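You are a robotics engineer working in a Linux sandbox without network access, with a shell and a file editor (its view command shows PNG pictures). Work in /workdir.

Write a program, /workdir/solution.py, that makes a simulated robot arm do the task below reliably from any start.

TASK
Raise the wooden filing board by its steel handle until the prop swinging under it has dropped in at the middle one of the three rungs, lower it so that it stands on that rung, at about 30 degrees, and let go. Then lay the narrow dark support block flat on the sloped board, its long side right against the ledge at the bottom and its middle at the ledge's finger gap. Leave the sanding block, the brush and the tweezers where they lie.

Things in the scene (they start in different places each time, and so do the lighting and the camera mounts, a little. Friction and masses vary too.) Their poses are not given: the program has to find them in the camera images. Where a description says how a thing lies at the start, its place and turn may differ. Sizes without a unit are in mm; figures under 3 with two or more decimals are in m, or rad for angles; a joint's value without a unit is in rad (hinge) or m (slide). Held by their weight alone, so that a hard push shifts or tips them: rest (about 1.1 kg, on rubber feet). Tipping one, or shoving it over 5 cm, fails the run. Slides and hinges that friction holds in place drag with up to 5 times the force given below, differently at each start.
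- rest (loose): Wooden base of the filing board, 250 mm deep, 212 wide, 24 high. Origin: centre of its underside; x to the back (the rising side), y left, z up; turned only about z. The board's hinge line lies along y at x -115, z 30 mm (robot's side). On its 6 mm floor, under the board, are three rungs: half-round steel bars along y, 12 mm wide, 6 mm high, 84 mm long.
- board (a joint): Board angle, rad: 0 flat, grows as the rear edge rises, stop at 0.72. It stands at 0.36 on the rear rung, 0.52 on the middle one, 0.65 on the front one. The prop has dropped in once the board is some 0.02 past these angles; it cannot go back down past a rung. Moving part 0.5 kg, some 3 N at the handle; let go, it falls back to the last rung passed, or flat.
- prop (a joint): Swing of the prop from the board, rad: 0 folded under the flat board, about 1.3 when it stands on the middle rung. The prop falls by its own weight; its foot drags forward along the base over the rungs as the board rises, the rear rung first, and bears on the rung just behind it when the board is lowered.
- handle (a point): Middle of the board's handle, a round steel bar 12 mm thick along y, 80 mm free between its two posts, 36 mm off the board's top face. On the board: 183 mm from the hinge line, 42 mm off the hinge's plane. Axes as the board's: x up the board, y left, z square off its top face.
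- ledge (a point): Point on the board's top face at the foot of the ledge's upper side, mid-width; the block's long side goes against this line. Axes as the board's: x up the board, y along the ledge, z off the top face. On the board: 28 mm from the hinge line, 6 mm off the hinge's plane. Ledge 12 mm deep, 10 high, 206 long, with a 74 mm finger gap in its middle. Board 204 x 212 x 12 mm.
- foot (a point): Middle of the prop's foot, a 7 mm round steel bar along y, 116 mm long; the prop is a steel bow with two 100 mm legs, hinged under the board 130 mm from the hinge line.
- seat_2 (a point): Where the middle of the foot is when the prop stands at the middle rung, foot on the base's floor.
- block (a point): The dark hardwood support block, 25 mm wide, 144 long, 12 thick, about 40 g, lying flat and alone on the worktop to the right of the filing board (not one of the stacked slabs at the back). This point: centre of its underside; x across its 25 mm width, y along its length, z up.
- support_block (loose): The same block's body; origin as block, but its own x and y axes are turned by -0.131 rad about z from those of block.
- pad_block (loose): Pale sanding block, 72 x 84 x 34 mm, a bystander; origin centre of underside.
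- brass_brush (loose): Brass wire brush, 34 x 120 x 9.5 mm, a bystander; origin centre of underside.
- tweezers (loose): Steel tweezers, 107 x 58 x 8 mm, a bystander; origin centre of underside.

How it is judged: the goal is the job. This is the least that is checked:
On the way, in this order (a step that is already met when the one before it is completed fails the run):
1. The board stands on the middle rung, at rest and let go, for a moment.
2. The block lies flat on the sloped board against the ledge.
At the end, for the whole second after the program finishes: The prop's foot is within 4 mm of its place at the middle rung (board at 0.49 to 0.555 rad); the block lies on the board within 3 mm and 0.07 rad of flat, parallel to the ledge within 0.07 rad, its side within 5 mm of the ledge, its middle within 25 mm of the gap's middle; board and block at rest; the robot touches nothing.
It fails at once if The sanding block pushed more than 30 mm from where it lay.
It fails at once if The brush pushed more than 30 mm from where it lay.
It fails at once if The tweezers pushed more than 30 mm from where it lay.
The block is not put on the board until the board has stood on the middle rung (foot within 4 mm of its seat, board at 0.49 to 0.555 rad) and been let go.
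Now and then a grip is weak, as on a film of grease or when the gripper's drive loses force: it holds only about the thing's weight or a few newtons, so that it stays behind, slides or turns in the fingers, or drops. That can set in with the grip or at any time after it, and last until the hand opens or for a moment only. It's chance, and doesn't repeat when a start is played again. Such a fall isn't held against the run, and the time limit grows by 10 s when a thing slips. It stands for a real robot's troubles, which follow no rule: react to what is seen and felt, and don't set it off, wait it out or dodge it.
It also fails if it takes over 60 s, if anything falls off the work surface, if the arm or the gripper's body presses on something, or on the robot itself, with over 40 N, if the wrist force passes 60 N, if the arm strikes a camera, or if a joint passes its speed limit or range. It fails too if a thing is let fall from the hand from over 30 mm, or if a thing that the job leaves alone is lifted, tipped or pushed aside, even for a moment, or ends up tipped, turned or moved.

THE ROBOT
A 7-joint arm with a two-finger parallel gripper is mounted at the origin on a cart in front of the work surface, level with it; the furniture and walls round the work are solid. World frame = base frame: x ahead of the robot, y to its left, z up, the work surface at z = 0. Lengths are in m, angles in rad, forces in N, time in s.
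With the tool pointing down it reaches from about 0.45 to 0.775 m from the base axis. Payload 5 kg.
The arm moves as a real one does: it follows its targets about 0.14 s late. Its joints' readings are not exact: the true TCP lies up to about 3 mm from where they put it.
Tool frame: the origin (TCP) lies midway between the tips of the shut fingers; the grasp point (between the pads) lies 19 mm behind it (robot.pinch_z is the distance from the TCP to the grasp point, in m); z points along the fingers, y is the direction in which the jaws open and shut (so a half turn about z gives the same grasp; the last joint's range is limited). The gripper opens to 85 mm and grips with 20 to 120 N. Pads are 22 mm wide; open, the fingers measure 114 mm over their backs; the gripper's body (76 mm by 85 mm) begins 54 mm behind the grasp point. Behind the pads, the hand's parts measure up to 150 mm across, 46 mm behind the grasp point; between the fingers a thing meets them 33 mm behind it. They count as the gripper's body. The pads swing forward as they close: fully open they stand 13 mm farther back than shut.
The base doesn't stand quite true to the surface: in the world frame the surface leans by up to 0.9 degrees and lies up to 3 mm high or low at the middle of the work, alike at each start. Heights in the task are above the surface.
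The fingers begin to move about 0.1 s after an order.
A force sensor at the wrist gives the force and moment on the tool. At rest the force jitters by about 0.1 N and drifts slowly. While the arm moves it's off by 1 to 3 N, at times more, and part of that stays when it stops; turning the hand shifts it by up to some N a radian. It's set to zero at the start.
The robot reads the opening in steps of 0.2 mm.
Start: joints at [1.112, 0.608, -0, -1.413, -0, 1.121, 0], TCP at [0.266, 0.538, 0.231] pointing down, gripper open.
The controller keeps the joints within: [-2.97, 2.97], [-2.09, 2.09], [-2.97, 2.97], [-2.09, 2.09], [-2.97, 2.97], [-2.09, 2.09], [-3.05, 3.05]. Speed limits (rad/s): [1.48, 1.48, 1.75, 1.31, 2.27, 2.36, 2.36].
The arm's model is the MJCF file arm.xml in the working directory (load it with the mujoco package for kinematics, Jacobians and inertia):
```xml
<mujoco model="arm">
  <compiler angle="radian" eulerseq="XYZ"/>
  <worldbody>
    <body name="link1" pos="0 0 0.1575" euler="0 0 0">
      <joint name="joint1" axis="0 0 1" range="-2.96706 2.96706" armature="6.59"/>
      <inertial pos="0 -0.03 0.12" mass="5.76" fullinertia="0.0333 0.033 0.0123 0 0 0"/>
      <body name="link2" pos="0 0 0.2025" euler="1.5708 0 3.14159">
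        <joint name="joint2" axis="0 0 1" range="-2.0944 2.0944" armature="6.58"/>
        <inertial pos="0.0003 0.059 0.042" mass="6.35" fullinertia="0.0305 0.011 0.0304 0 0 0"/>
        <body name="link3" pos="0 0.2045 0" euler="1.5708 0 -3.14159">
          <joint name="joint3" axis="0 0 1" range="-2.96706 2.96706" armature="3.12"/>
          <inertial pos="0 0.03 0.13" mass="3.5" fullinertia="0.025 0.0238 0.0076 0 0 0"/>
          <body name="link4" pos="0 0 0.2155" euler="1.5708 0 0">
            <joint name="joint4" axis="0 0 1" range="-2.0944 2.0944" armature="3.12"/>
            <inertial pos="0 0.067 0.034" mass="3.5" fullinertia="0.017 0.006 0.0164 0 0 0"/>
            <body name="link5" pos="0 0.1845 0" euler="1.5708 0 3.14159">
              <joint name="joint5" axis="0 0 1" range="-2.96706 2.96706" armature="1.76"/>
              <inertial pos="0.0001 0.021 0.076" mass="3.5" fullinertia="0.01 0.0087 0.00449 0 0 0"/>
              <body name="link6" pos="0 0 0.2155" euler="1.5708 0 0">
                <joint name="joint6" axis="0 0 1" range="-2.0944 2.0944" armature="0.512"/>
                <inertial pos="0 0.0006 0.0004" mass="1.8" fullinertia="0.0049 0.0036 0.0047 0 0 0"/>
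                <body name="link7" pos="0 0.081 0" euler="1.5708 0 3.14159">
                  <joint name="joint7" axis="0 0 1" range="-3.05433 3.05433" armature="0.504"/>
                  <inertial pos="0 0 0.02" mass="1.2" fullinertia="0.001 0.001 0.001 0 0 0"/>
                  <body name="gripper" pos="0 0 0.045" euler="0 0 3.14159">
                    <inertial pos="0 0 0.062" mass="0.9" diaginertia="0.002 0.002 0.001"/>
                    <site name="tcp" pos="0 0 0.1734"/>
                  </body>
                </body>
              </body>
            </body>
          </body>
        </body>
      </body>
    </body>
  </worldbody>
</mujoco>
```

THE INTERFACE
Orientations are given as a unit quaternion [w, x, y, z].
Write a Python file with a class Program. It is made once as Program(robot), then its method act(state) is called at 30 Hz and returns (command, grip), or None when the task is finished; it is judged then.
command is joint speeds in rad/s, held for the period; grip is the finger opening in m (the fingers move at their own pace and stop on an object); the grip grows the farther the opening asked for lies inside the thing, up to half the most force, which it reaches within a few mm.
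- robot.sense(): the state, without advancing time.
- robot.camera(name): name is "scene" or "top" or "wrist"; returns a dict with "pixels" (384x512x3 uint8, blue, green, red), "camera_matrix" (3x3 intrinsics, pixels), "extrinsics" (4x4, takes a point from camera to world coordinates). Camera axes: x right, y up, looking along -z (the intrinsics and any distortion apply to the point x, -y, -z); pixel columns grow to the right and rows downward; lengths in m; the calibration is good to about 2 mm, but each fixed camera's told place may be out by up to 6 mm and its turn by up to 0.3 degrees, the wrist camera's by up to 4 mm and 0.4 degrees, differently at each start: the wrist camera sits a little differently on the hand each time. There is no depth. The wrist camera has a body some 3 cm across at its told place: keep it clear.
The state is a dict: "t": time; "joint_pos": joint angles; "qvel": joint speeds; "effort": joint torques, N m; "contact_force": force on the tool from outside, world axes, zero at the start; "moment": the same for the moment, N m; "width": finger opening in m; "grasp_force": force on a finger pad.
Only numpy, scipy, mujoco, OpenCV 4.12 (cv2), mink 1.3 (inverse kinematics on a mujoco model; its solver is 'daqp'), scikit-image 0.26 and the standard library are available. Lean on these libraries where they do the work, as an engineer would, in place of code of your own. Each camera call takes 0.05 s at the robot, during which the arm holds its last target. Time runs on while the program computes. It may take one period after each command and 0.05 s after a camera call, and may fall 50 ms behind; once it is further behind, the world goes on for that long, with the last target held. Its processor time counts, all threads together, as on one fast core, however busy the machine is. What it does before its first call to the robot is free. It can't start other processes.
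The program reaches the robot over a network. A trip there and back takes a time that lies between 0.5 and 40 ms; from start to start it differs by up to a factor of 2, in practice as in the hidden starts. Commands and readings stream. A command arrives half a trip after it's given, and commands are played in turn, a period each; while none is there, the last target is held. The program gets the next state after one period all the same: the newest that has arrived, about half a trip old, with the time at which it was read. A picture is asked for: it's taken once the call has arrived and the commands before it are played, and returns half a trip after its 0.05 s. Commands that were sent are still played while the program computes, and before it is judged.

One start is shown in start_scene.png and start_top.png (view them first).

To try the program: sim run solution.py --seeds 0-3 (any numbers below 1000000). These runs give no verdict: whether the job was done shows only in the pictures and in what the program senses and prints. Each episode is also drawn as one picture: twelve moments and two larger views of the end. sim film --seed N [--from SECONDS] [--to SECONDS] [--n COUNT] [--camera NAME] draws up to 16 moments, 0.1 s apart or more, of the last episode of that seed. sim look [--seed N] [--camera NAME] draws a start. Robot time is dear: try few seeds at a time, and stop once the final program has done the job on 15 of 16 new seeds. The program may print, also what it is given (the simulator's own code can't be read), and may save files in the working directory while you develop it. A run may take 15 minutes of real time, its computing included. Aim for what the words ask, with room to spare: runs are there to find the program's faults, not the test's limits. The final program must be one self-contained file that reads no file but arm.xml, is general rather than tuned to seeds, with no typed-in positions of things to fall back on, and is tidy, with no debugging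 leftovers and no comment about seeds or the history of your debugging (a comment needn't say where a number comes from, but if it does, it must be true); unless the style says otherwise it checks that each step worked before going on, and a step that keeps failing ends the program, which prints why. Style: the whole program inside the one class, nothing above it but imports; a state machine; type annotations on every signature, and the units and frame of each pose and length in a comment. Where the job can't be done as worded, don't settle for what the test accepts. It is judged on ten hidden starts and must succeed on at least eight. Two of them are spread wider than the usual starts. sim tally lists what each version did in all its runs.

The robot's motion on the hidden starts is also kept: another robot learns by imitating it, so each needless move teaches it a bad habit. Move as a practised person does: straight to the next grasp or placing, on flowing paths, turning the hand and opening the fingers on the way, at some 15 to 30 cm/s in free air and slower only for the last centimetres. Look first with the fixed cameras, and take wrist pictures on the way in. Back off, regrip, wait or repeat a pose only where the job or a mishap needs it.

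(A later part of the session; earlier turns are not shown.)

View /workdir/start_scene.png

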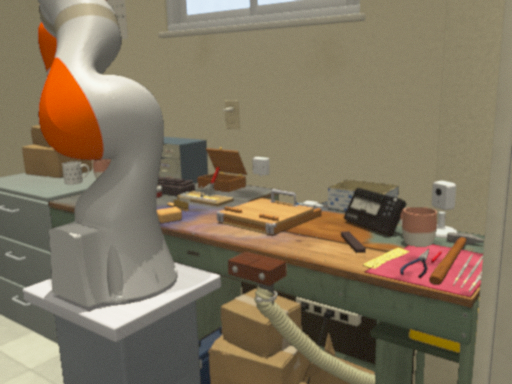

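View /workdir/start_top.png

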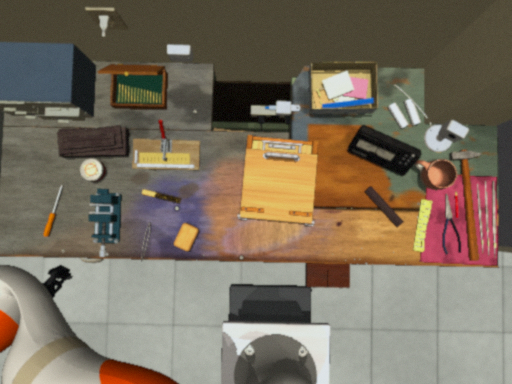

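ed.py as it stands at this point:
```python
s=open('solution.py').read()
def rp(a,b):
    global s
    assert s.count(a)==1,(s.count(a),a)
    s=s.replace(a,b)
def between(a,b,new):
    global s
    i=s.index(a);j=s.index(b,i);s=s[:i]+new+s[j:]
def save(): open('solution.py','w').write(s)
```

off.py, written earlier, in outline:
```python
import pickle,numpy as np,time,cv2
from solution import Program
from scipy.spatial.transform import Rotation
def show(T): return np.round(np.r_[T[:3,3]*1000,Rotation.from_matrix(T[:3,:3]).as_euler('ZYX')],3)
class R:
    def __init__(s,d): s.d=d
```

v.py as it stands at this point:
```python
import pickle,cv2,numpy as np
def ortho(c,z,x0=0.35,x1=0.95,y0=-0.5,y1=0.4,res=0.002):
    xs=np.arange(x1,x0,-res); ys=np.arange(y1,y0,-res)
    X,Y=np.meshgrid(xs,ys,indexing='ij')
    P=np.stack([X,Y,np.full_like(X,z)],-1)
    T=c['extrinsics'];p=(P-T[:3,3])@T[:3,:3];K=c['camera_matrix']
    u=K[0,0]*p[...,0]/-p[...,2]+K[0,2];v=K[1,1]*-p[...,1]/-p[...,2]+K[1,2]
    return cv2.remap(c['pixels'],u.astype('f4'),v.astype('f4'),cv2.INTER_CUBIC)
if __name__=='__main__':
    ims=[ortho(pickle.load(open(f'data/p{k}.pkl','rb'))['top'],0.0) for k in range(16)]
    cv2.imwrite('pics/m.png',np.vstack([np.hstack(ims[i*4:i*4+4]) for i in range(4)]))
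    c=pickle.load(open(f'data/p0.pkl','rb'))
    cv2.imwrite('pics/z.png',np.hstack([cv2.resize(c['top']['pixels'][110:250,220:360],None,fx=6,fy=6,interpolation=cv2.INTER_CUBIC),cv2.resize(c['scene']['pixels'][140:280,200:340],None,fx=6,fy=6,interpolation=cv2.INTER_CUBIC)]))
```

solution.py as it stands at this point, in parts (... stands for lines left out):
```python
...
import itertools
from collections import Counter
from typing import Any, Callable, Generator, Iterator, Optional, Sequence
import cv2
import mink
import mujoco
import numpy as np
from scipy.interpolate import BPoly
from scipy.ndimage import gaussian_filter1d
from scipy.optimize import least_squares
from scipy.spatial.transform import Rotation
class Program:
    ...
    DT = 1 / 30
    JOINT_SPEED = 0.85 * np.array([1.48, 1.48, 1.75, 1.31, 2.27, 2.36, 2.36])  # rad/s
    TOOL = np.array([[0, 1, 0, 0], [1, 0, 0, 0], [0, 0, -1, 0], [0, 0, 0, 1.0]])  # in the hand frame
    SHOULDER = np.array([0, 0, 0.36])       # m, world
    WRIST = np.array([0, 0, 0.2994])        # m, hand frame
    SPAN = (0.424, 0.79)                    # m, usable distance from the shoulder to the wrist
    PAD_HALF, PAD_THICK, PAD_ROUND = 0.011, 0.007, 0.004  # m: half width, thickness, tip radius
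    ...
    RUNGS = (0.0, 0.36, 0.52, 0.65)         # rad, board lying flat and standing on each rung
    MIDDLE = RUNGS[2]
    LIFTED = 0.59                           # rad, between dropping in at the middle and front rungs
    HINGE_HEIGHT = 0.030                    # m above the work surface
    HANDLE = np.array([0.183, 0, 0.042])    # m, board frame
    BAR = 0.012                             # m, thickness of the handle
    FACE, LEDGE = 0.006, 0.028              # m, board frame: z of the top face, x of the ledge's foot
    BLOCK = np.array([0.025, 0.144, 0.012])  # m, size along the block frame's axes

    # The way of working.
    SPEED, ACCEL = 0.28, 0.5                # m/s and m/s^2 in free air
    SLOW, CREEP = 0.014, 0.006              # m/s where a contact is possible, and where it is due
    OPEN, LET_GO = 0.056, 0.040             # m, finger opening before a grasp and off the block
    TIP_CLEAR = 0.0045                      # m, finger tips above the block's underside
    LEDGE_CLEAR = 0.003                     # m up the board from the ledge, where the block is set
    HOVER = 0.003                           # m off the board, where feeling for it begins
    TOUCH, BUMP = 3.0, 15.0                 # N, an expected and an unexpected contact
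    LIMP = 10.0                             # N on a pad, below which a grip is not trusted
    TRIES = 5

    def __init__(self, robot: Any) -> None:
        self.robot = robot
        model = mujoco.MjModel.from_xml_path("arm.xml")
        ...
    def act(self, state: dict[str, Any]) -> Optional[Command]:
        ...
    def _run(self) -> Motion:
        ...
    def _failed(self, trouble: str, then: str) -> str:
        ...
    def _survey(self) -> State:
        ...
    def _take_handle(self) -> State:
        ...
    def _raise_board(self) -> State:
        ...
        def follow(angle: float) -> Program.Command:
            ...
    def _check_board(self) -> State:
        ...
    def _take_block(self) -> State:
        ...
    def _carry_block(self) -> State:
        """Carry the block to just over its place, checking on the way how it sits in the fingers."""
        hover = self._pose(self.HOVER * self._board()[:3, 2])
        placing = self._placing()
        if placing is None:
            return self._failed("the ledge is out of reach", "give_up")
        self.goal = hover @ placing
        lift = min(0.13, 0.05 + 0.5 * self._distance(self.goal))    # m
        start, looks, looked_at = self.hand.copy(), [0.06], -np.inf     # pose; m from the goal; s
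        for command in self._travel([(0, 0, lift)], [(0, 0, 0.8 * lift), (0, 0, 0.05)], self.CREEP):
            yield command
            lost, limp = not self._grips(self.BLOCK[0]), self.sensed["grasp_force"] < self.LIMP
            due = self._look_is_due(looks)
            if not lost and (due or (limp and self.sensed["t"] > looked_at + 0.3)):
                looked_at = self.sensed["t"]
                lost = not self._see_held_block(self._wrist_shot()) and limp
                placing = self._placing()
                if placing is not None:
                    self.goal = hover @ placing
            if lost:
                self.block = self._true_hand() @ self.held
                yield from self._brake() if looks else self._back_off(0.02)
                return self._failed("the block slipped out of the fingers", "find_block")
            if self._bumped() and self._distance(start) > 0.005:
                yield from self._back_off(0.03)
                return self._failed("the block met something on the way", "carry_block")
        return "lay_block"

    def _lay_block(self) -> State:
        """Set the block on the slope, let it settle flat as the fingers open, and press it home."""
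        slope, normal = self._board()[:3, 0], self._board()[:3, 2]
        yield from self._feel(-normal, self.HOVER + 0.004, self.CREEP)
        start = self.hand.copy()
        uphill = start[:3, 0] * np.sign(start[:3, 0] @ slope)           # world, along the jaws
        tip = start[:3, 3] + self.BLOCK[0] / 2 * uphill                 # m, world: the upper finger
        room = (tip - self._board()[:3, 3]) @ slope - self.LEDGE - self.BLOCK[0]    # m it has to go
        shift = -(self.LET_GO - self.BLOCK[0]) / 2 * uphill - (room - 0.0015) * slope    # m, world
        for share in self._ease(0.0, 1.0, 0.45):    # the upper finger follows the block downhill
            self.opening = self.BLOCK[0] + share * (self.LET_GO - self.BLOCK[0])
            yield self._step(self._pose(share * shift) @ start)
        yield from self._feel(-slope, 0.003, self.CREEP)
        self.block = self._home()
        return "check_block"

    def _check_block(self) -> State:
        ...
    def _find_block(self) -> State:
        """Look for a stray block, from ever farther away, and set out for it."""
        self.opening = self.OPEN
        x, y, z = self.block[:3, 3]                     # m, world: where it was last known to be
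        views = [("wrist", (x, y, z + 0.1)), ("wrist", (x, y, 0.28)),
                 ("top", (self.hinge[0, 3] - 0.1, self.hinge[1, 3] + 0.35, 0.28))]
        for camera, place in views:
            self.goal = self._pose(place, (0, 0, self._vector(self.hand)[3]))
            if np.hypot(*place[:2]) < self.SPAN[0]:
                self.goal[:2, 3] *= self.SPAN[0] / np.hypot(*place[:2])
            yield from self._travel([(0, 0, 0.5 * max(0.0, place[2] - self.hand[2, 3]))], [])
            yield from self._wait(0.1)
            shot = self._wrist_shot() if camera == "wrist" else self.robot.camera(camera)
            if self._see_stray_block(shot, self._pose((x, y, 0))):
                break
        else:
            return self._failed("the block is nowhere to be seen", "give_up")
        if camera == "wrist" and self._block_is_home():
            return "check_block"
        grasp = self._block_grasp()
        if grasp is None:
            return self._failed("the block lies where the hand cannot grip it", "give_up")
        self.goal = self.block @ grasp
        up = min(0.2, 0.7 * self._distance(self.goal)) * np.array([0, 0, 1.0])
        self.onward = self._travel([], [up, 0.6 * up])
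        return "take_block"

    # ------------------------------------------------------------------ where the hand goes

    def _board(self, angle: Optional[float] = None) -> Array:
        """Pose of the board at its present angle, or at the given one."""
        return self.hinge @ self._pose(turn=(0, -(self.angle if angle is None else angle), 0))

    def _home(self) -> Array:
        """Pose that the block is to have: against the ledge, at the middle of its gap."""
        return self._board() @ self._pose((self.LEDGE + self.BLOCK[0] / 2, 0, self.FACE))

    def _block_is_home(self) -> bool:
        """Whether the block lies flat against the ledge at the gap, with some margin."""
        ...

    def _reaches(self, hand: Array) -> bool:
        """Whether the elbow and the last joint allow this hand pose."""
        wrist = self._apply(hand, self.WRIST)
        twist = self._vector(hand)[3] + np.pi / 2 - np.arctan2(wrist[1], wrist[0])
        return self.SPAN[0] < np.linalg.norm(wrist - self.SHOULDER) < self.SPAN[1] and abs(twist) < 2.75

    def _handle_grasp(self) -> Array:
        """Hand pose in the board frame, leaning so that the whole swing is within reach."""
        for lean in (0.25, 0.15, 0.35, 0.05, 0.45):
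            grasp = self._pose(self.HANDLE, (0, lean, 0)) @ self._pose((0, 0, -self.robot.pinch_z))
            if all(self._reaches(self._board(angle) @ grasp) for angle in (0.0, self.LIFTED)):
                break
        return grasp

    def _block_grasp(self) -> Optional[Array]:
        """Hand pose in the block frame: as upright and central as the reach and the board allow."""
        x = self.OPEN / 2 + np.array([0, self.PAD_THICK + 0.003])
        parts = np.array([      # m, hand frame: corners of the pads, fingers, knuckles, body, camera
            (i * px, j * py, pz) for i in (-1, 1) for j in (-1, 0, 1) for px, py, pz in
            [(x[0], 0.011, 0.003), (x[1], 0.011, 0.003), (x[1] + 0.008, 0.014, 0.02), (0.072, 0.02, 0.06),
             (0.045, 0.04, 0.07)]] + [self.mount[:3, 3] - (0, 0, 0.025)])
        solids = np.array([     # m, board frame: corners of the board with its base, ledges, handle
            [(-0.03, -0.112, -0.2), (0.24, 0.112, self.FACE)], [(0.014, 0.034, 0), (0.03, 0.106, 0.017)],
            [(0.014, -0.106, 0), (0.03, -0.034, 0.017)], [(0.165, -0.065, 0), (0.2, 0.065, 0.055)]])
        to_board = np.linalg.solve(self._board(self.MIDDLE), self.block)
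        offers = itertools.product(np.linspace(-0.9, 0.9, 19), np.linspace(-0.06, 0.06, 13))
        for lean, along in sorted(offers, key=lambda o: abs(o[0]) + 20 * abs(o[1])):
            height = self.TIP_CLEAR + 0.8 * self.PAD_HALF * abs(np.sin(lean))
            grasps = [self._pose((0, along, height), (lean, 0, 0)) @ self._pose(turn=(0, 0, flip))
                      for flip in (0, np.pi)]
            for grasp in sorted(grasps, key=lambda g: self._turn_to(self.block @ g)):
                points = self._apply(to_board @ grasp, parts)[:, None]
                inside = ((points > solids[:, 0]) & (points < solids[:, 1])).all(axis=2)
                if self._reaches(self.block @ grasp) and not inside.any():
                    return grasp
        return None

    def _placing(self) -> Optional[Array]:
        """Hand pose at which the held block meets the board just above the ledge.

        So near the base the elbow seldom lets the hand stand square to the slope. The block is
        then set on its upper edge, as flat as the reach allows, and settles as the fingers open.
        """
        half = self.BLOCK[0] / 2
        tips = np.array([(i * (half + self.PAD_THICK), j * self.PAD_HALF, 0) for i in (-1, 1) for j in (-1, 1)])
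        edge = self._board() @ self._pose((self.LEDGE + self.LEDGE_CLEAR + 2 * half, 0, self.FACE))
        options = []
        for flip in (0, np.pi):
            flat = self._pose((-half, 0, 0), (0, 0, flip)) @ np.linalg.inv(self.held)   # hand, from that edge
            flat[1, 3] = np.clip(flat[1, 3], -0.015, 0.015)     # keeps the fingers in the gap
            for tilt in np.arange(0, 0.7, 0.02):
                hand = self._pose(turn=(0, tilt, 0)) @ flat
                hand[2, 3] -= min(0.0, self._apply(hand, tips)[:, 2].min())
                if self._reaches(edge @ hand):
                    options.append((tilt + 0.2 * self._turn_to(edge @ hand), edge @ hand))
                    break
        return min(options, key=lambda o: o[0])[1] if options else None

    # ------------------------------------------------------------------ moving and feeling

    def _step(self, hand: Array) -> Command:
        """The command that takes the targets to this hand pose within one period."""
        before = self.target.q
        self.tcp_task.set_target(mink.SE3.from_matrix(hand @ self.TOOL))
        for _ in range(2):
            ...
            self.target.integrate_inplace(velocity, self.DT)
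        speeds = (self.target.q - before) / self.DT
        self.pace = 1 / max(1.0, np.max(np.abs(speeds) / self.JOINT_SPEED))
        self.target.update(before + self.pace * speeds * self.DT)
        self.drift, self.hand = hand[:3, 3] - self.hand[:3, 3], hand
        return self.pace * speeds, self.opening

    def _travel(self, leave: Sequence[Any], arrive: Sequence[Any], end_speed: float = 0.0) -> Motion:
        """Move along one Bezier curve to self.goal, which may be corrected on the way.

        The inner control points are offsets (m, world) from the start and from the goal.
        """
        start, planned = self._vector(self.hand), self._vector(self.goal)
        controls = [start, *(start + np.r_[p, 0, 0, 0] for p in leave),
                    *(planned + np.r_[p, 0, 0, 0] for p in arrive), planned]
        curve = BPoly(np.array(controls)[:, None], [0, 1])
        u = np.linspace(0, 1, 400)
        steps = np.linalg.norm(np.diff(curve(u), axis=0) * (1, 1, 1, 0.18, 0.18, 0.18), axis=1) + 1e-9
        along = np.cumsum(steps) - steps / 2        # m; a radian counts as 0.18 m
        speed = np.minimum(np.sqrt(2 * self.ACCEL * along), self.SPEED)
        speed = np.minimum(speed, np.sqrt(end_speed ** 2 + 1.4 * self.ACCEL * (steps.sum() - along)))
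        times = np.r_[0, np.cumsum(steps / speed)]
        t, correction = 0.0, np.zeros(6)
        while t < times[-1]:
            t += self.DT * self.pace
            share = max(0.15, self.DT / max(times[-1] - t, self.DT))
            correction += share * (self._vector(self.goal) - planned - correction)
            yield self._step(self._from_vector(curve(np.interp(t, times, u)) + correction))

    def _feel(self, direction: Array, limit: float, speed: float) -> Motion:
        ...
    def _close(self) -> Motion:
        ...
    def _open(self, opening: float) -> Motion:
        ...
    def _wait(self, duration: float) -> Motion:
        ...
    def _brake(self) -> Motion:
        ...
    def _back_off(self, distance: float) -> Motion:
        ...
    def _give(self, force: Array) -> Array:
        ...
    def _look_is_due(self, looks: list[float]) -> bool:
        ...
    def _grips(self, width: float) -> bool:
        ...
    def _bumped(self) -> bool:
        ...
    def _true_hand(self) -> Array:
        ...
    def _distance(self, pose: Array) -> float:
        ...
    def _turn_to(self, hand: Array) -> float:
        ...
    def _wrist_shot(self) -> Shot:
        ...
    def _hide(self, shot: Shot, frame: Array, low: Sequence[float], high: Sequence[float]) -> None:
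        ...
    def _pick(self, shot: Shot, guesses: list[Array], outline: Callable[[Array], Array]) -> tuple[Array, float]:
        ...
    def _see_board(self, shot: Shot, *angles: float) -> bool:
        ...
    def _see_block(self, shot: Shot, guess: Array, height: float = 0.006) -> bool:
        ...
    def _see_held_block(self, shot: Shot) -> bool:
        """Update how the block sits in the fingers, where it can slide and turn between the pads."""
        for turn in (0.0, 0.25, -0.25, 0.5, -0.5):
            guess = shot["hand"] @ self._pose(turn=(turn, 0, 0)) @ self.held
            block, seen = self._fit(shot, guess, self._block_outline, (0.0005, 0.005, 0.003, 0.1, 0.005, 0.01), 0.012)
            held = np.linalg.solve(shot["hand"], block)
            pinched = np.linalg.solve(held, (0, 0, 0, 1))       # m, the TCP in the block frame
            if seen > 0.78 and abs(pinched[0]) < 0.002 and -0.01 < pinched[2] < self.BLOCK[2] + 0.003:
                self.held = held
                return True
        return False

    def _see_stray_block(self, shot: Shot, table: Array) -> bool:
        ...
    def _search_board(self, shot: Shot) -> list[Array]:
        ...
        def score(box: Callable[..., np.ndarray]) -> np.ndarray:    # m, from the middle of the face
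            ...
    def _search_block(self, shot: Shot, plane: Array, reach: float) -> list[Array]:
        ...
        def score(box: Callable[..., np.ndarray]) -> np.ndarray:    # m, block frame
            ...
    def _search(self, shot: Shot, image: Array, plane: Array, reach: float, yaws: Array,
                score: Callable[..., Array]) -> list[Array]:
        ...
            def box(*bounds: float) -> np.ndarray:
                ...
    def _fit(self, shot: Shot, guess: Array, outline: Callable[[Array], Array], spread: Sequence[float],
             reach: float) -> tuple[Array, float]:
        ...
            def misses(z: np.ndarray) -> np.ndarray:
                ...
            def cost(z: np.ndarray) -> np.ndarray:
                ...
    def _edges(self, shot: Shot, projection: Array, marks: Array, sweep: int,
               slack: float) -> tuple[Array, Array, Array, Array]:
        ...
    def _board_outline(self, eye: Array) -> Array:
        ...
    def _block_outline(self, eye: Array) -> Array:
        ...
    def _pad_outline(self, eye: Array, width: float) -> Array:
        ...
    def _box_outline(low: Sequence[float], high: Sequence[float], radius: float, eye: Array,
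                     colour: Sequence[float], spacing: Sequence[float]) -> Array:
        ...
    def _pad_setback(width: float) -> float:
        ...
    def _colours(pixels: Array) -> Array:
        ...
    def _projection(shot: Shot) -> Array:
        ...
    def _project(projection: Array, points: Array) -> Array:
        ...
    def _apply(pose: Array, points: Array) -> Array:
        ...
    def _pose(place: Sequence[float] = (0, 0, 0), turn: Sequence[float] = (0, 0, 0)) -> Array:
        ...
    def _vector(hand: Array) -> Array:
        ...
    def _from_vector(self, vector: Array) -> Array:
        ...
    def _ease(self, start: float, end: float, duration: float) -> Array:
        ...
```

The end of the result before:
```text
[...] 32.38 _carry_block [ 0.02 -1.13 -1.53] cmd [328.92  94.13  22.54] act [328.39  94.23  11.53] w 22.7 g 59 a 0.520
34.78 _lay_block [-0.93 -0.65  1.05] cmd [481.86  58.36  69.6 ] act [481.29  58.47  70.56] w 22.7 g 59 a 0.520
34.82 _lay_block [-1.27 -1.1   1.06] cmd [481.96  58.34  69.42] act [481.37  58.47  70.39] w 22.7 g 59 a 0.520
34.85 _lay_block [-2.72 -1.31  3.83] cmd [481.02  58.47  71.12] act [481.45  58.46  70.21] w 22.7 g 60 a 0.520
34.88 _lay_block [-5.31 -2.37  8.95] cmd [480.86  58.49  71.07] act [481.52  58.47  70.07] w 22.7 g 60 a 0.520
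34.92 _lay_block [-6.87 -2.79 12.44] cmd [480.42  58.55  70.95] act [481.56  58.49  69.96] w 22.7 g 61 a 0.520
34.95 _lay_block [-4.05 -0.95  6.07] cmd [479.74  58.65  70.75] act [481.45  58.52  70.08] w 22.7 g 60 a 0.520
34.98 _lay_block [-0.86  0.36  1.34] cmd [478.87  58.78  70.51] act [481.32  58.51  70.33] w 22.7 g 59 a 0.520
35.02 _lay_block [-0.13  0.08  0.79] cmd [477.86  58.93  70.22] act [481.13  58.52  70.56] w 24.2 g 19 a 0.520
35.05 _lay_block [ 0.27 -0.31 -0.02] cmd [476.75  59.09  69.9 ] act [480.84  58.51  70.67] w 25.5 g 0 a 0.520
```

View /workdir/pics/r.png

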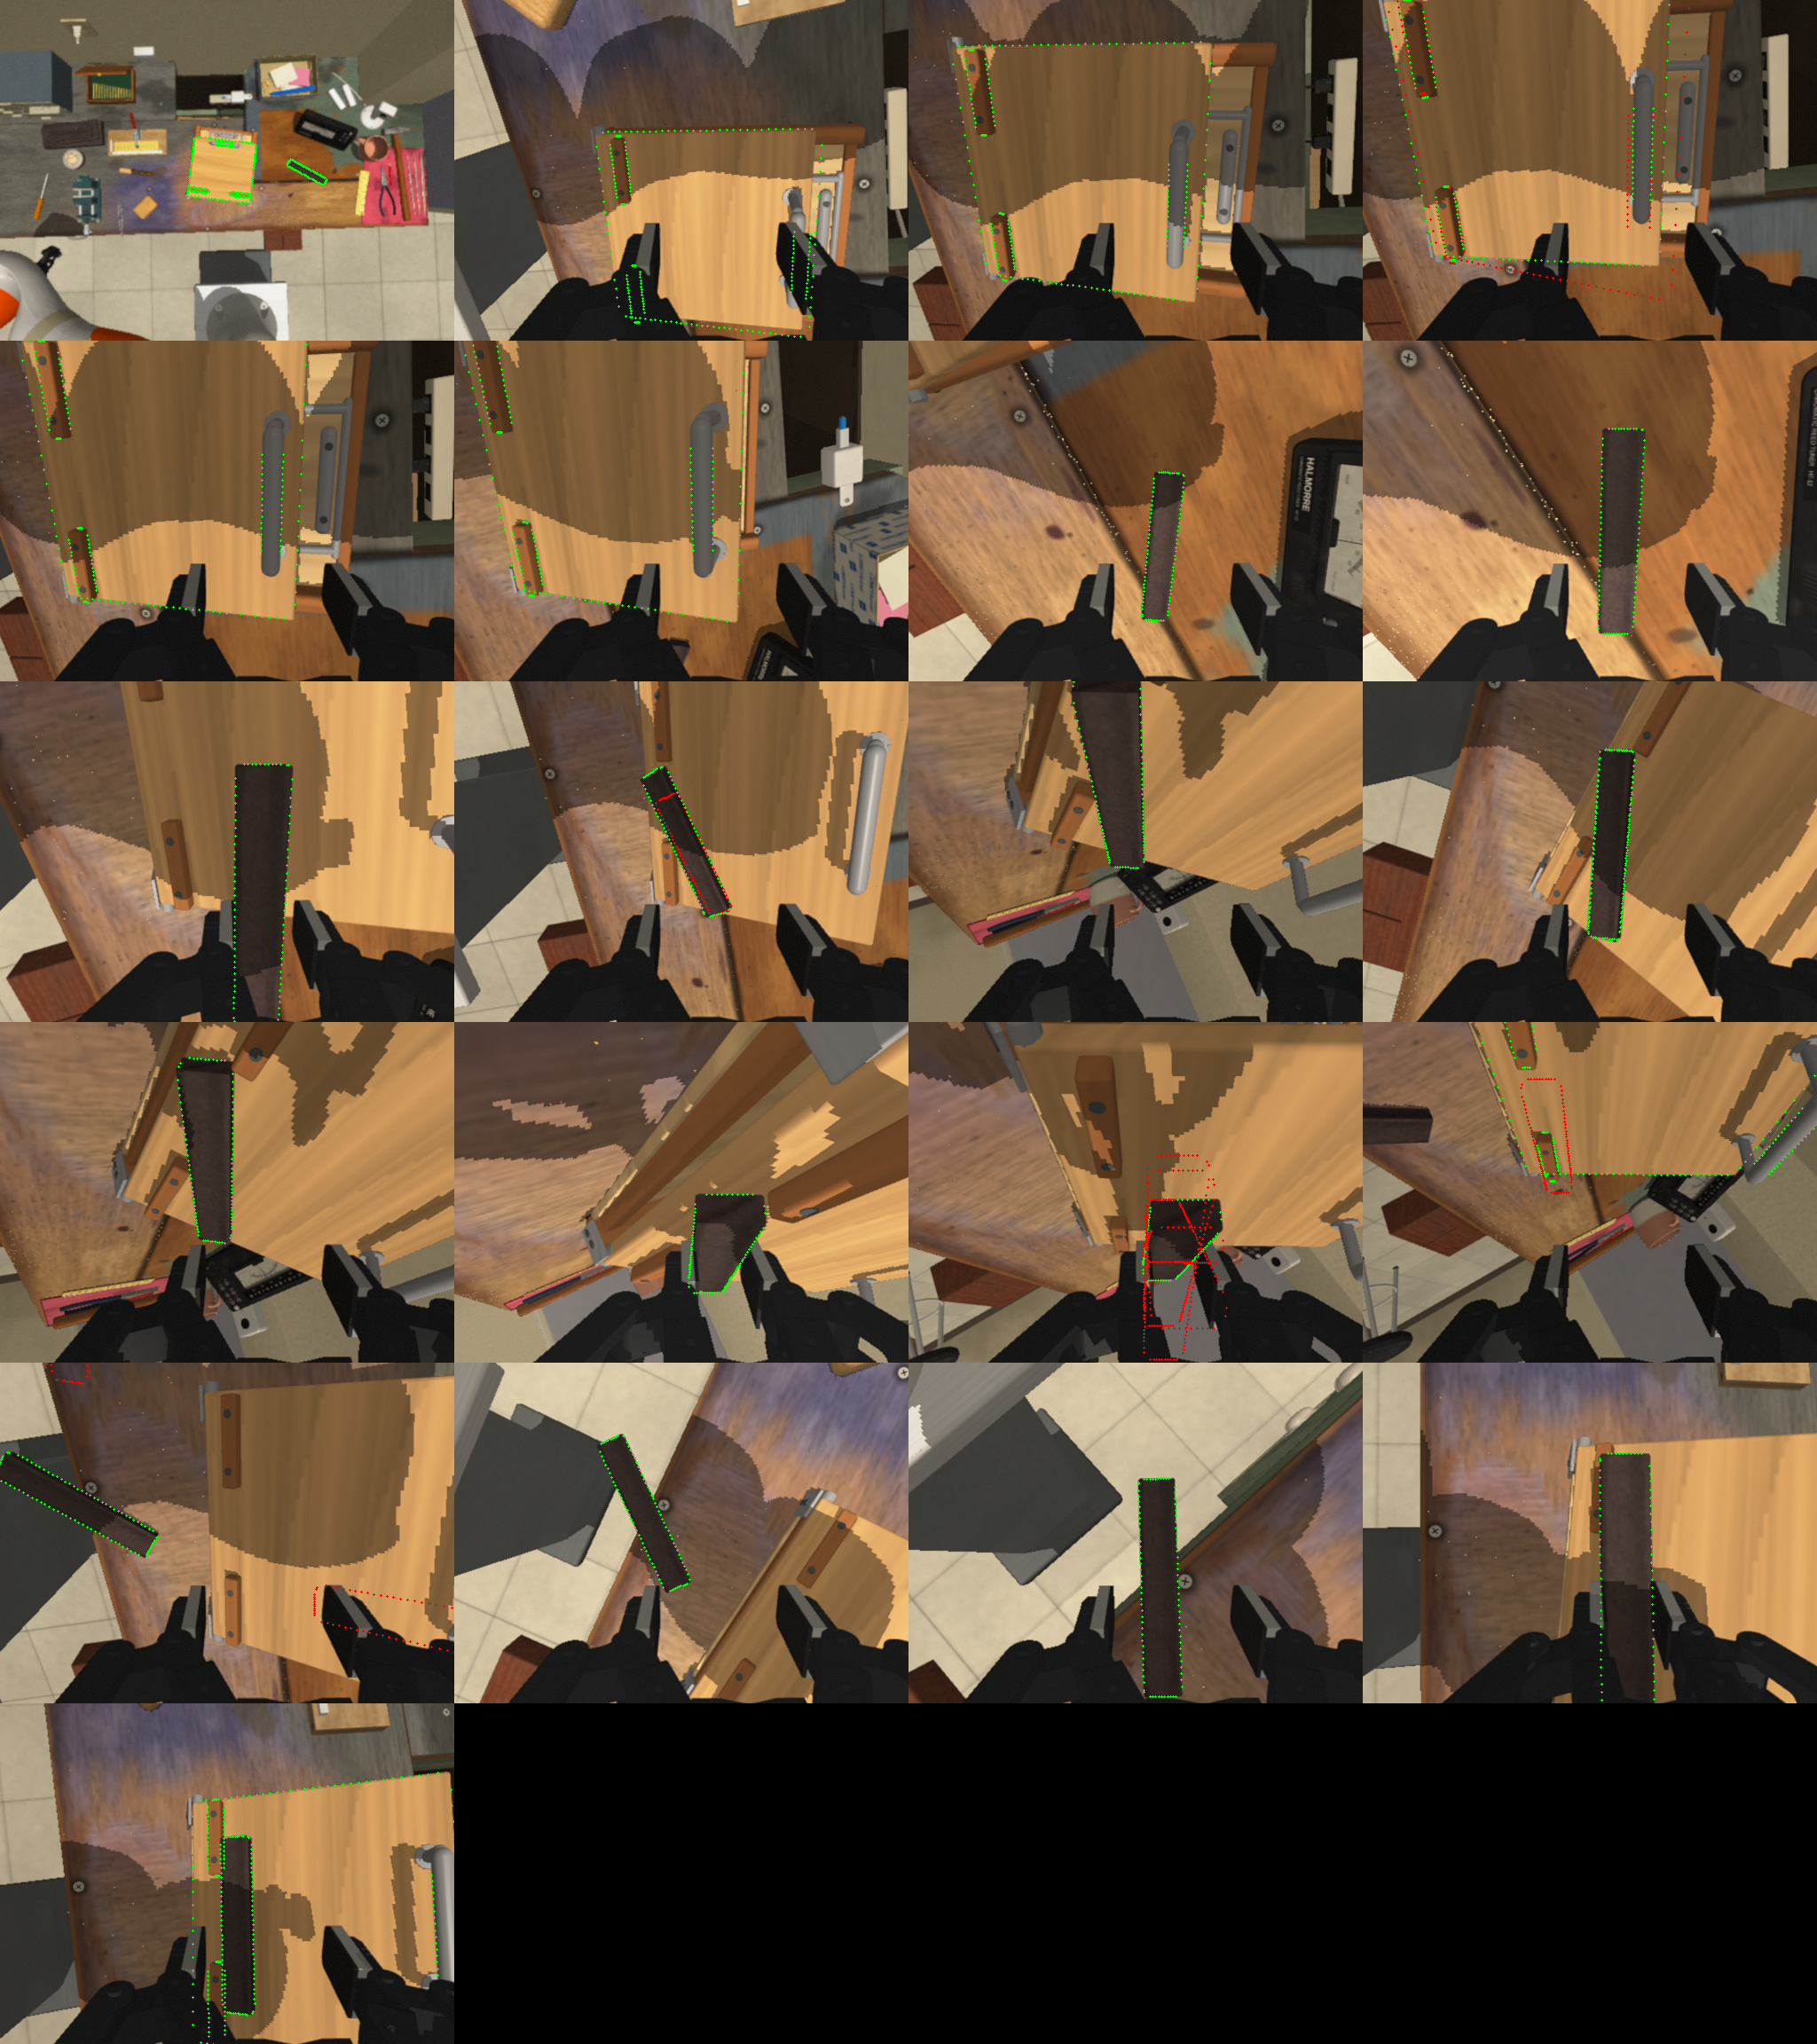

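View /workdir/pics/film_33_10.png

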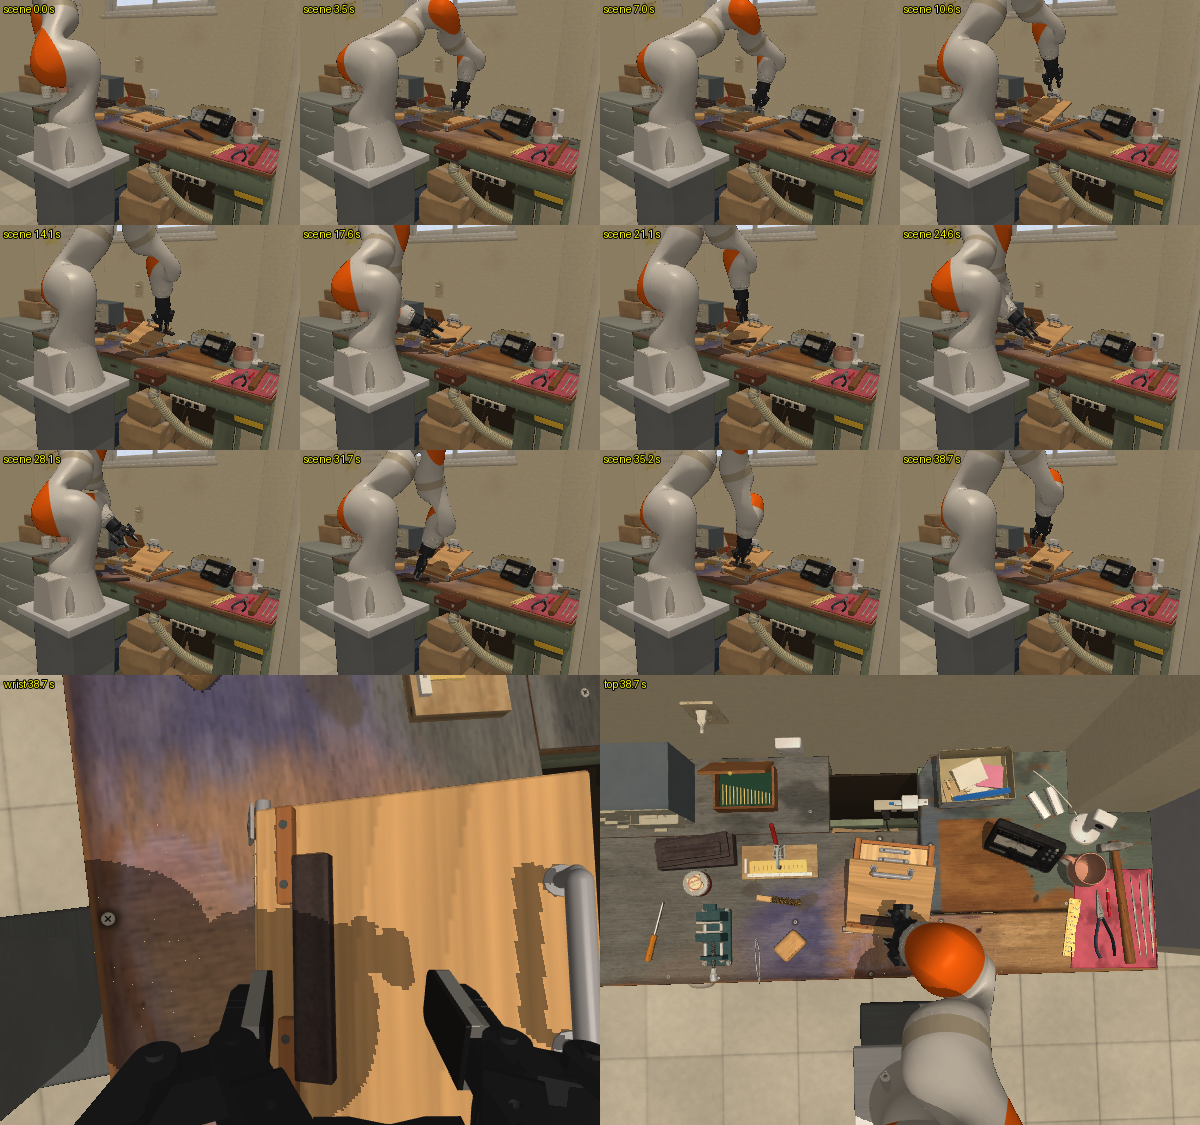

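```bash
cd /workdir; python3 - <<'E'
from ed import *
between("        x = self.OPEN / 2 + np.array","        to_board =",'''        pad = np.linspace(self.BLOCK[0] / 2, self.OPEN / 2 + self.PAD_THICK, 5)     # m, swept in closing
        rows = [(x, self.PAD_HALF, z) for x in pad for z in (0.002, 0.012)]
        rows += [(pad[-1] + 0.01, 0.014, 0.02), (0.072, 0.02, 0.06), (0.045, 0.04, 0.07)]
        parts = np.array(       # m, hand frame: corners of pads, fingers, knuckles and body; the camera
            [(i * x, j * y, z) for x, y, z in rows for i in (-1, 1) for j in (-1, 0, 1)]
            + [self.mount[:3, 3] - (0, 0, 0.03)])
        solids = np.array([     # m, board frame, with a margin: the board on its base, ledges, handle
            [(-0.03, -0.116, -0.2), (0.24, 0.116, self.FACE)], [(0.012, 0.031, 0), (0.032, 0.108, 0.019)],
            [(0.012, -0.108, 0), (0.032, -0.031, 0.019)], [(0.165, -0.065, 0), (0.2, 0.065, 0.055)]])
''')
rp("-0.015, 0.015)     # keeps","-0.01, 0.01)       # keeps")
rp("if seen > 0.78 and abs(pinched[0])","if seen > 0.7 and abs(pinched[0])")
rp("""            if self._see_stray_block(shot""","""            if camera == "wrist":
                self._see_board(shot, self.MIDDLE)      # the mishap may have shifted it
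            if self._see_stray_block(shot""")
rp("        hover = self._pose(self.HOVER * self._board()[:3, 2])","        hover = self._pose(self._hover() * self._board()[:3, 2])")
rp("self.HOVER + 0.004","self._hover() + 0.004")
rp("    HOVER = 0.003                           # m off the board, where feeling for it begins\n","")
rp("    def _home(self)",'''    def _hover(self) -> float:
        """How far (m) off the board the block starts feeling for it: farther after a mishap on the slope."""
        return 0.003 if self.tries["carry_block"] == 1 or self.block[2, 2] > 0.99 else 0.012

    def _home(self)''')
save()
E
python3 rep.py 483_028 >/dev/null; python3 - <<'E'
import cv2
im=cv2.imread('/workdir/pics/r.png');cv2.imwrite('/workdir/pics/z.png',im[-768:])
E
cat > clear.py <<'E'
from off import *
import itertools
rng=np.random.default_rng(1);d=pickle.load(open('data/p0.pkl','rb'));res=[]
def run(p,g,f):
    out=[];err=0;n=0
    for c in g:
        p.sensed=dict(p.sensed,joint_pos=p.target.q);h=p._true_hand();n+=1
        err=max(err,np.linalg.norm((h-p.hand)[:3,3]));out.append(f(h))
    return min(out),err,n/30
for k in range(150):
    p=Program(R(d));p.sensed=d['state'];p.target.update(d['state']['joint_pos']);p.hand=p._true_hand();p.mount=np.linalg.solve(p.hand,d['wrist']['extrinsics'])
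    p.hinge=p._pose((rng.uniform(.39,.52),rng.uniform(-.07,.16),.03),(0,0,rng.uniform(-.35,.35)))
    while 1:
        p.block=p._pose((rng.uniform(.38,.57),rng.uniform(-.37,-.08),0),(0,0,rng.uniform(0,np.pi)))
        e=p._apply(np.linalg.solve(p.hinge,p.block),np.array([[0,-.072,0],[0,.072,0],[0,0,0]]))
        if e[:,1].max()<-.135 and e[2,1]<-.17 and np.hypot(*p.block[:2,3])>.42:break
    g=p._handle_grasp();p.goal=p._board()@g;up=p.goal[:3,2]
    fing=np.array([(i*x,j*.012,z) for i in(-1,1) for j in(-1,1) for x,z in((.028,.004),(.035,.004),(.045,.02),(.07,.06))])
    def bar(h):
        P=p._apply(np.linalg.solve(p._board(),h),fing)-p.HANDLE;P[:,1]=np.maximum(np.abs(P[:,1])-.052,0);return np.linalg.norm(P,axis=1).min()-.006
    def over(P):
        P=p._apply(np.linalg.inv(p._board()),P);dy=np.maximum(np.abs(P[:,1])-.106,0);dx=np.maximum(np.maximum(-.005-P[:,0],P[:,0]-.2),0)
        top=np.where((P[:,0]>.012)&(P[:,0]<.03)&(np.abs(P[:,1])>.037),.016,.006);return np.sqrt(dy**2+dx**2+np.maximum(P[:,2]-top,0)**2).min()
    a=run(p,p._travel([],[.17*up,.1*up]),bar)
    b=run(p,(p._step(p._board(x)@g) for x in list(p._ease(0,.59,1.27))+list(p._ease(.59,.52,1))),lambda h:0);p.angle=.52
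    gr=p._block_grasp()
    if gr is None:print('nograsp',show(p.hinge),show(p.block));continue
    p.goal=p.block@gr;up=p.goal[:3,2];s=p.hand.copy()
    c=run(p,p._travel([.07*s[:3,2],(0,0,.11)],[.18*up,.11*up]),lambda h:min(bar(h),over(p._apply(h,fing))))
    p.held=np.linalg.inv(gr);pl=p._placing()
    if pl is None:print('noplace',show(p.hinge));continue
    p.goal=pl;lift=min(LIFT:=float(__import__('sys').argv[1]),.05+.5*p._distance(p.goal));B=np.array(list(itertools.product((-.0125,.0125),np.linspace(-.072,.072,13),(0,))))
    e=run(p,p._travel([(0,0,lift)],[(0,0,.8*lift),(0,0,.05)]),lambda h:over(p._apply(h@p.held,B)) if np.linalg.norm((h-pl)[:2,3])>.012 and h[2,3]>.02 else 1)
    res.append([*a,*b,*c,*e,show(gr)[5],show(gr)[1]/1e3,np.arccos(pl[:3,2]@p._board()[:3,2])])
res=np.array(res);np.set_printoptions(precision=4)
for q in(0,5,50,100):print(q,np.percentile(res,q,axis=0))
E
python3 clear.py .13; python3 clear.py .10
```

View /workdir/pics/z.png

```text
0 [0.0219 0.     2.7333 0.     0.     2.2667 0.0073 0.     2.0667 0.     0.     1.8333 0.     0.     0.    ]
5 [0.0219 0.     2.9    0.     0.     2.2667 0.0169 0.     2.1817 0.     0.     1.9    0.     0.     0.08  ]
50 [0.022  0.     3.2    0.     0.     2.2667 0.0169 0.     2.5    0.0337 0.     2.2333 0.     0.     0.32  ]
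100 [0.022  0.     3.6667 0.     0.0008 2.2667 0.0169 0.0001 3.5    0.0438 0.0069 3.0333 0.     0.02   0.54  ]
0 [0.0219 0.     2.7333 0.     0.     2.2667 0.0073 0.     2.0667 0.     0.     1.7333 0.     0.     0.    ]
5 [0.0219 0.     2.9    0.     0.     2.2667 0.0169 0.     2.1817 0.     0.     1.815  0.     0.     0.08  ]
50 [0.022  0.     3.2    0.     0.     2.2667 0.0169 0.     2.5    0.0202 0.     2.1667 0.     0.     0.32  ]
100 [0.022  0.     3.6667 0.     0.0008 2.2667 0.0169 0.0001 3.5    0.0376 0.0078 3.0333 0.     0.02   0.54  ]
```

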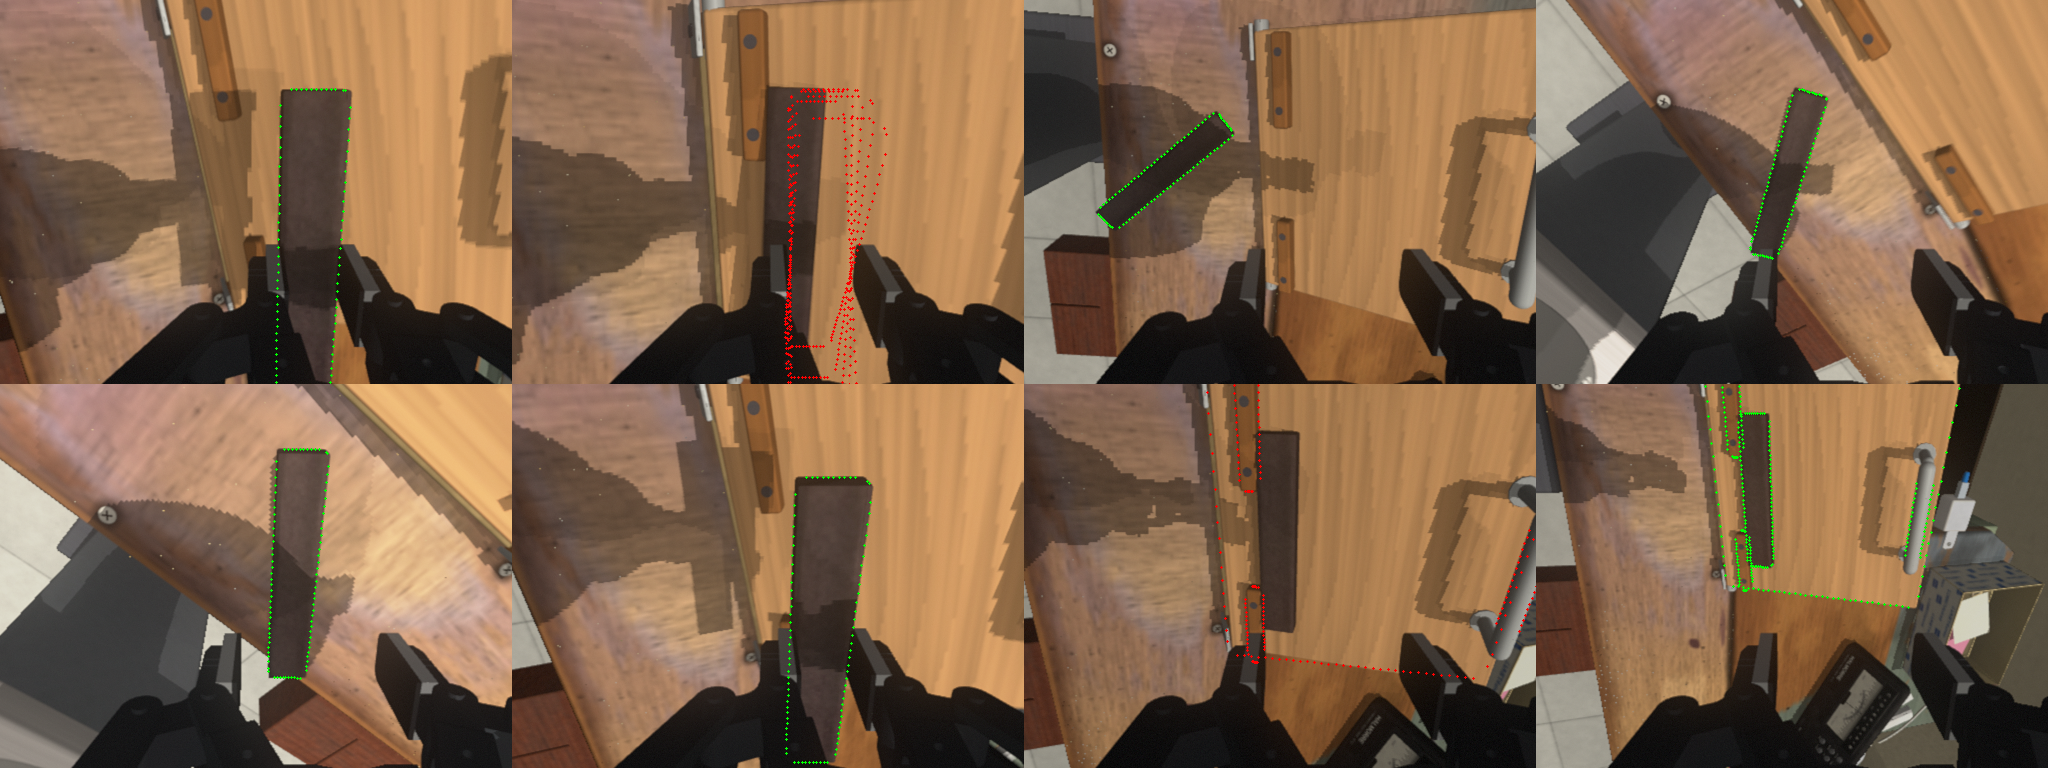

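```bash
cd /workdir; python3 - <<'E'
from ed import *
between("        solids = np.array([","        offers =","")
rp("""                points = self._apply(to_board @ grasp, parts)[:, None]
                inside = ((points > solids[:, 0]) & (points < solids[:, 1])).all(axis=2)
                if self._reaches(self.block @ grasp) and not inside.any():
""","""                if self._reaches(self.block @ grasp) and self._clear(self._apply(self.block @ grasp, parts)):
""")
rp("    def _handle_grasp(self)",'''    def _clear(self, points: Array) -> bool:
        """Whether these points (m, world) all keep out of the raised board."""
        solids = np.array([     # m, board frame, with a margin: the board on its base, ledges, handle
            [(-0.03, -0.116, -0.2), (0.24, 0.116, self.FACE)], [(0.012, 0.031, 0), (0.032, 0.108, 0.019)],
            [(0.012, -0.108, 0), (0.032, -0.031, 0.019)], [(0.165, -0.065, 0), (0.2, 0.065, 0.055)]])
        points = self._apply(np.linalg.inv(self._board(self.MIDDLE)), points.reshape(-1, 1, 3))
        return not ((points > solids[:, 0]) & (points < solids[:, 1])).all(axis=2).any()

    def _handle_grasp(self)''')
rp("    # ------------------------------------------------------------------ moving",'''    def _carry_arc(self) -> tuple[list[Any], list[Any]]:
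        """Control offsets (m, world) of the lowest arc to self.goal on which the block clears the board."""
        underside = self._apply(self.held, np.array([   # m, hand frame, with a margin all round
            (x, y, -0.014) for x in (-0.018, 0.018) for y in np.linspace(-0.08, 0.08, 9)]))
        for repeats, lift in ((1, 0.05), (1, 0.08), (1, 0.1), (1, 0.12), (2, 0.1), (2, 0.13), (3, 0.14), (3, 0.18)):
            leave, arrive = [(0, 0, lift)] * repeats, [(0, 0, max(0.05, 0.7 * lift)), (0, 0, 0.05)]
            tracks = np.array([self._apply(self._from_vector(vector), underside)
                               for vector in self._curve(leave, arrive)(np.linspace(0, 1, 24))])
            aside = [np.linalg.norm((tracks - end)[..., :2], axis=2).max(axis=1) for end in tracks[[0, -1]]]
            if self._clear(tracks[np.minimum(*aside) > 0.01]):  # the ends are in contact anyway
                break
        return leave, arrive

    # ------------------------------------------------------------------ moving''')
between("    def _travel(","        u = np.linspace(0, 1, 400)",'''    def _curve(self, leave: Sequence[Any], arrive: Sequence[Any]) -> BPoly:
        """Bezier curve of hand pose vectors from here to self.goal.

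        Its inner control points are offsets (m, world) from the start and from the goal.
        """
        start, end = self._vector(self.hand), self._vector(self.goal)
        controls = [start, *(start + np.r_[p, 0, 0, 0] for p in leave),
                    *(end + np.r_[p, 0, 0, 0] for p in arrive), end]
        return BPoly(np.array(controls)[:, None], [0, 1])

    def _travel(self, leave: Sequence[Any], arrive: Sequence[Any], end_speed: float = 0.0) -> Motion:
        """Move along one curve to self.goal, which may be corrected on the way; end_speed is in m/s."""
        curve, planned = self._curve(leave, arrive), self._vector(self.goal)
''')
rp("        lift = min(0.13, 0.05 + 0.5 * self._distance(self.goal))    # m\n","")
rp("self._travel([(0, 0, lift)], [(0, 0, 0.8 * lift), (0, 0, 0.05)], self.CREEP)","self._travel(*self._carry_arc(), self.CREEP)")
save()
s=open('clear.py').read()
s=s.replace("p.goal=pl;lift=min(LIFT:=float(__import__('sys').argv[1]),.05+.5*p._distance(p.goal));","p.goal=pl;t=time.process_time();arc=p._carry_arc();t=time.process_time()-t;").replace("p._travel([(0,0,lift)],[(0,0,.8*lift),(0,0,.05)])","p._travel(*arc)").replace("*e,show","*e,t,len(arc[0]),arc[0][0][2],show")
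open('clear.py','w').write(s)
E
python3 clear.py; cat solution.py dbg.py > t.py; sim run t.py --seeds 11-16
```

```text
0 [0.0219 0.     2.7333 0.     0.     2.2667 0.0073 0.     2.0667 0.0144 0.     1.8    0.0012 1.     0.05   0.     0.     0.    ]
5 [0.0219 0.     2.9    0.     0.     2.2667 0.0169 0.     2.1817 0.0167 0.     1.8667 0.0021 1.     0.05   0.     0.     0.08  ]
50 [0.022  0.     3.2    0.     0.     2.2667 0.0169 0.     2.5    0.0229 0.     2.1667 0.0072 1.     0.1    0.     0.     0.32  ]
100 [0.022  0.     3.6667 0.     0.0008 2.2667 0.0169 0.0001 3.5    0.0388 0.0085 3.1333 0.0191 3.     0.18   0.     0.02   0.54  ]
seed 11: ran (17.1 s)
  peaks (forces smoothed over 0.04 s; joint_speed as a share of its limit): {'wrist_N': 16.19, 'joint_speed': 0.64}
  printed:
    Done: the board stands on the middle rung and the block lies against the ledge.
    block on board [40.217, -0.069, 6.033, -0.001, 0.0, -0.004] {'survey': 1, 'take_handle': 1, 'raise_board': 1, 'check_board': 1, 'take_block': 1, 'carry_block': 1, 'lay_block': 1, 'check_block': 1}
    peaks {'_take_handle': 15, '_raise_board': 15, '_check_board': 3, '_take_block': 21, '_carry_block': 16, '_lay_block': 4, '_check_block': 5, '_wait': 1, 'end': 0} minq [('board', 0.6), ('block', 0.97)]
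    log 431_120
seed 12: ran (16.4 s)
  peaks (forces smoothed over 0.04 s; joint_speed as a share of its limit): {'wrist_N': 15.36, 'joint_speed': 0.65}
  printed:
    Done: the board stands on the middle rung and the block lies against the ledge.
    block on board [40.313, 1.463, 6.036, 0.001, 0.0, -0.006] {'survey': 1, 'take_handle': 1, 'raise_board': 1, 'check_board': 1, 'take_block': 1, 'carry_block': 1, 'lay_block': 1, 'check_block': 1}
    peaks {'_take_handle': 6, '_raise_board': 15, '_check_board': 3, '_take_block': 20, '_carry_block': 16, '_lay_block': 18, '_check_block': 6, '_wait': 1, 'end': 0} minq [('board', 0.15), ('block', 1.0)]
    log 437_118
seed 13: ran (16.81 s, 0.05 s of it while the program computed)
  peaks (forces smoothed over 0.04 s; joint_speed as a share of its limit): {'wrist_N': 14.76, 'joint_speed': 0.69}
  printed:
    Done: the board stands on the middle rung and the block lies against the ledge.
    block on board [40.293, 2.195, 6.078, -0.001, -0.0, -0.004] {'survey': 1, 'take_handle': 1, 'raise_board': 1, 'check_board': 1, 'take_block': 1, 'carry_block': 1, 'lay_block': 1, 'check_block': 1}
    peaks {'_take_handle': 4, '_raise_board': 16, '_check_board': 3, '_take_block': 22, '_carry_block': 15, '_lay_block': 3, '_check_block': 3, '_wait': 1, 'end': 0} minq [('board', 0.86), ('block', 0.95)]
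    log 460_083
seed 14: ran (16.34 s)
  peaks (forces smoothed over 0.04 s; joint_speed as a share of its limit): {'wrist_N': 12.84, 'joint_speed': 0.67}
  printed:
    Done: the board stands on the middle rung and the block lies against the ledge.
    block on board [40.522, 0.772, 6.138, 0.0, -0.0, -0.006] {'survey': 1, 'take_handle': 1, 'raise_board': 1, 'check_board': 1, 'take_block': 1, 'carry_block': 1, 'lay_block': 1, 'check_block': 1}
    peaks {'_take_handle': 5, '_raise_board': 12, '_check_board': 2, '_take_block': 17, '_carry_block': 13, '_lay_block': 13, '_check_block': 3, '_wait': 1, 'end': 0} minq [('board', 0.77), ('block', 0.96)]
    log 426_073
seed 15: ran (19.97 s)
  peaks (forces smoothed over 0.04 s; joint_speed as a share of its limit): {'wrist_N': 15.12, 'joint_speed': 0.77}
  printed:
    3.5 s: the handle is not where it was expected
    4.4 s: the board stands at only 0.00 rad
    Done: the board stands on the middle rung and the block lies against the ledge.
    block on board [40.524, -0.203, 6.163, -0.002, 0.0, 0.006] {'survey': 1, 'take_handle': 2, 'check_board': 2, 'raise_board': 1, 'take_block': 1, 'carry_block': 1, 'lay_block': 1, 'check_block': 1}
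    peaks {'_take_handle': 11, '_check_board': 5, '_raise_board': 14, '_take_block': 18, '_carry_block': 14, '_lay_block': 19, '_check_block': 5, '_wait': 2, 'end': 2} minq [('board', 0.18), ('block', 0.95)]
    log 431_122
seed 16: ran (16.47 s, 0.06 s of it while the program computed)
  peaks (forces smoothed over 0.04 s; joint_speed as a share of its limit): {'wrist_N': 15.44, 'joint_speed': 0.71}
  printed:
    Done: the board stands on the middle rung and the block lies against the ledge.
    block on board [40.222, 1.472, 6.134, 0.001, 0.0, -0.01] {'survey': 1, 'take_handle': 1, 'raise_board': 1, 'check_board': 1, 'take_block': 1, 'carry_block': 1, 'lay_block': 1, 'check_block': 1}
    peaks {'_take_handle': 6, '_raise_board': 13, '_check_board': 3, '_take_block': 21, '_carry_block': 16, '_lay_block': 17, '_check_block': 2, '_wait': 1, 'end': 1} minq [('board', 0.75), ('block', 0.93)]
    log 460_070
seed 11 drawn, picture: /workdir/pics/film_40_11.png
seed 12 drawn, picture: /workdir/pics/film_40_12.png
seed 13 drawn, picture: /workdir/pics/film_40_13.png
seed 14 drawn, picture: /workdir/pics/film_40_14.png
seed 15 drawn, picture: /workdir/pics/film_40_15.png
seed 16 drawn, picture: /workdir/pics/film_40_16.png
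6 run
```

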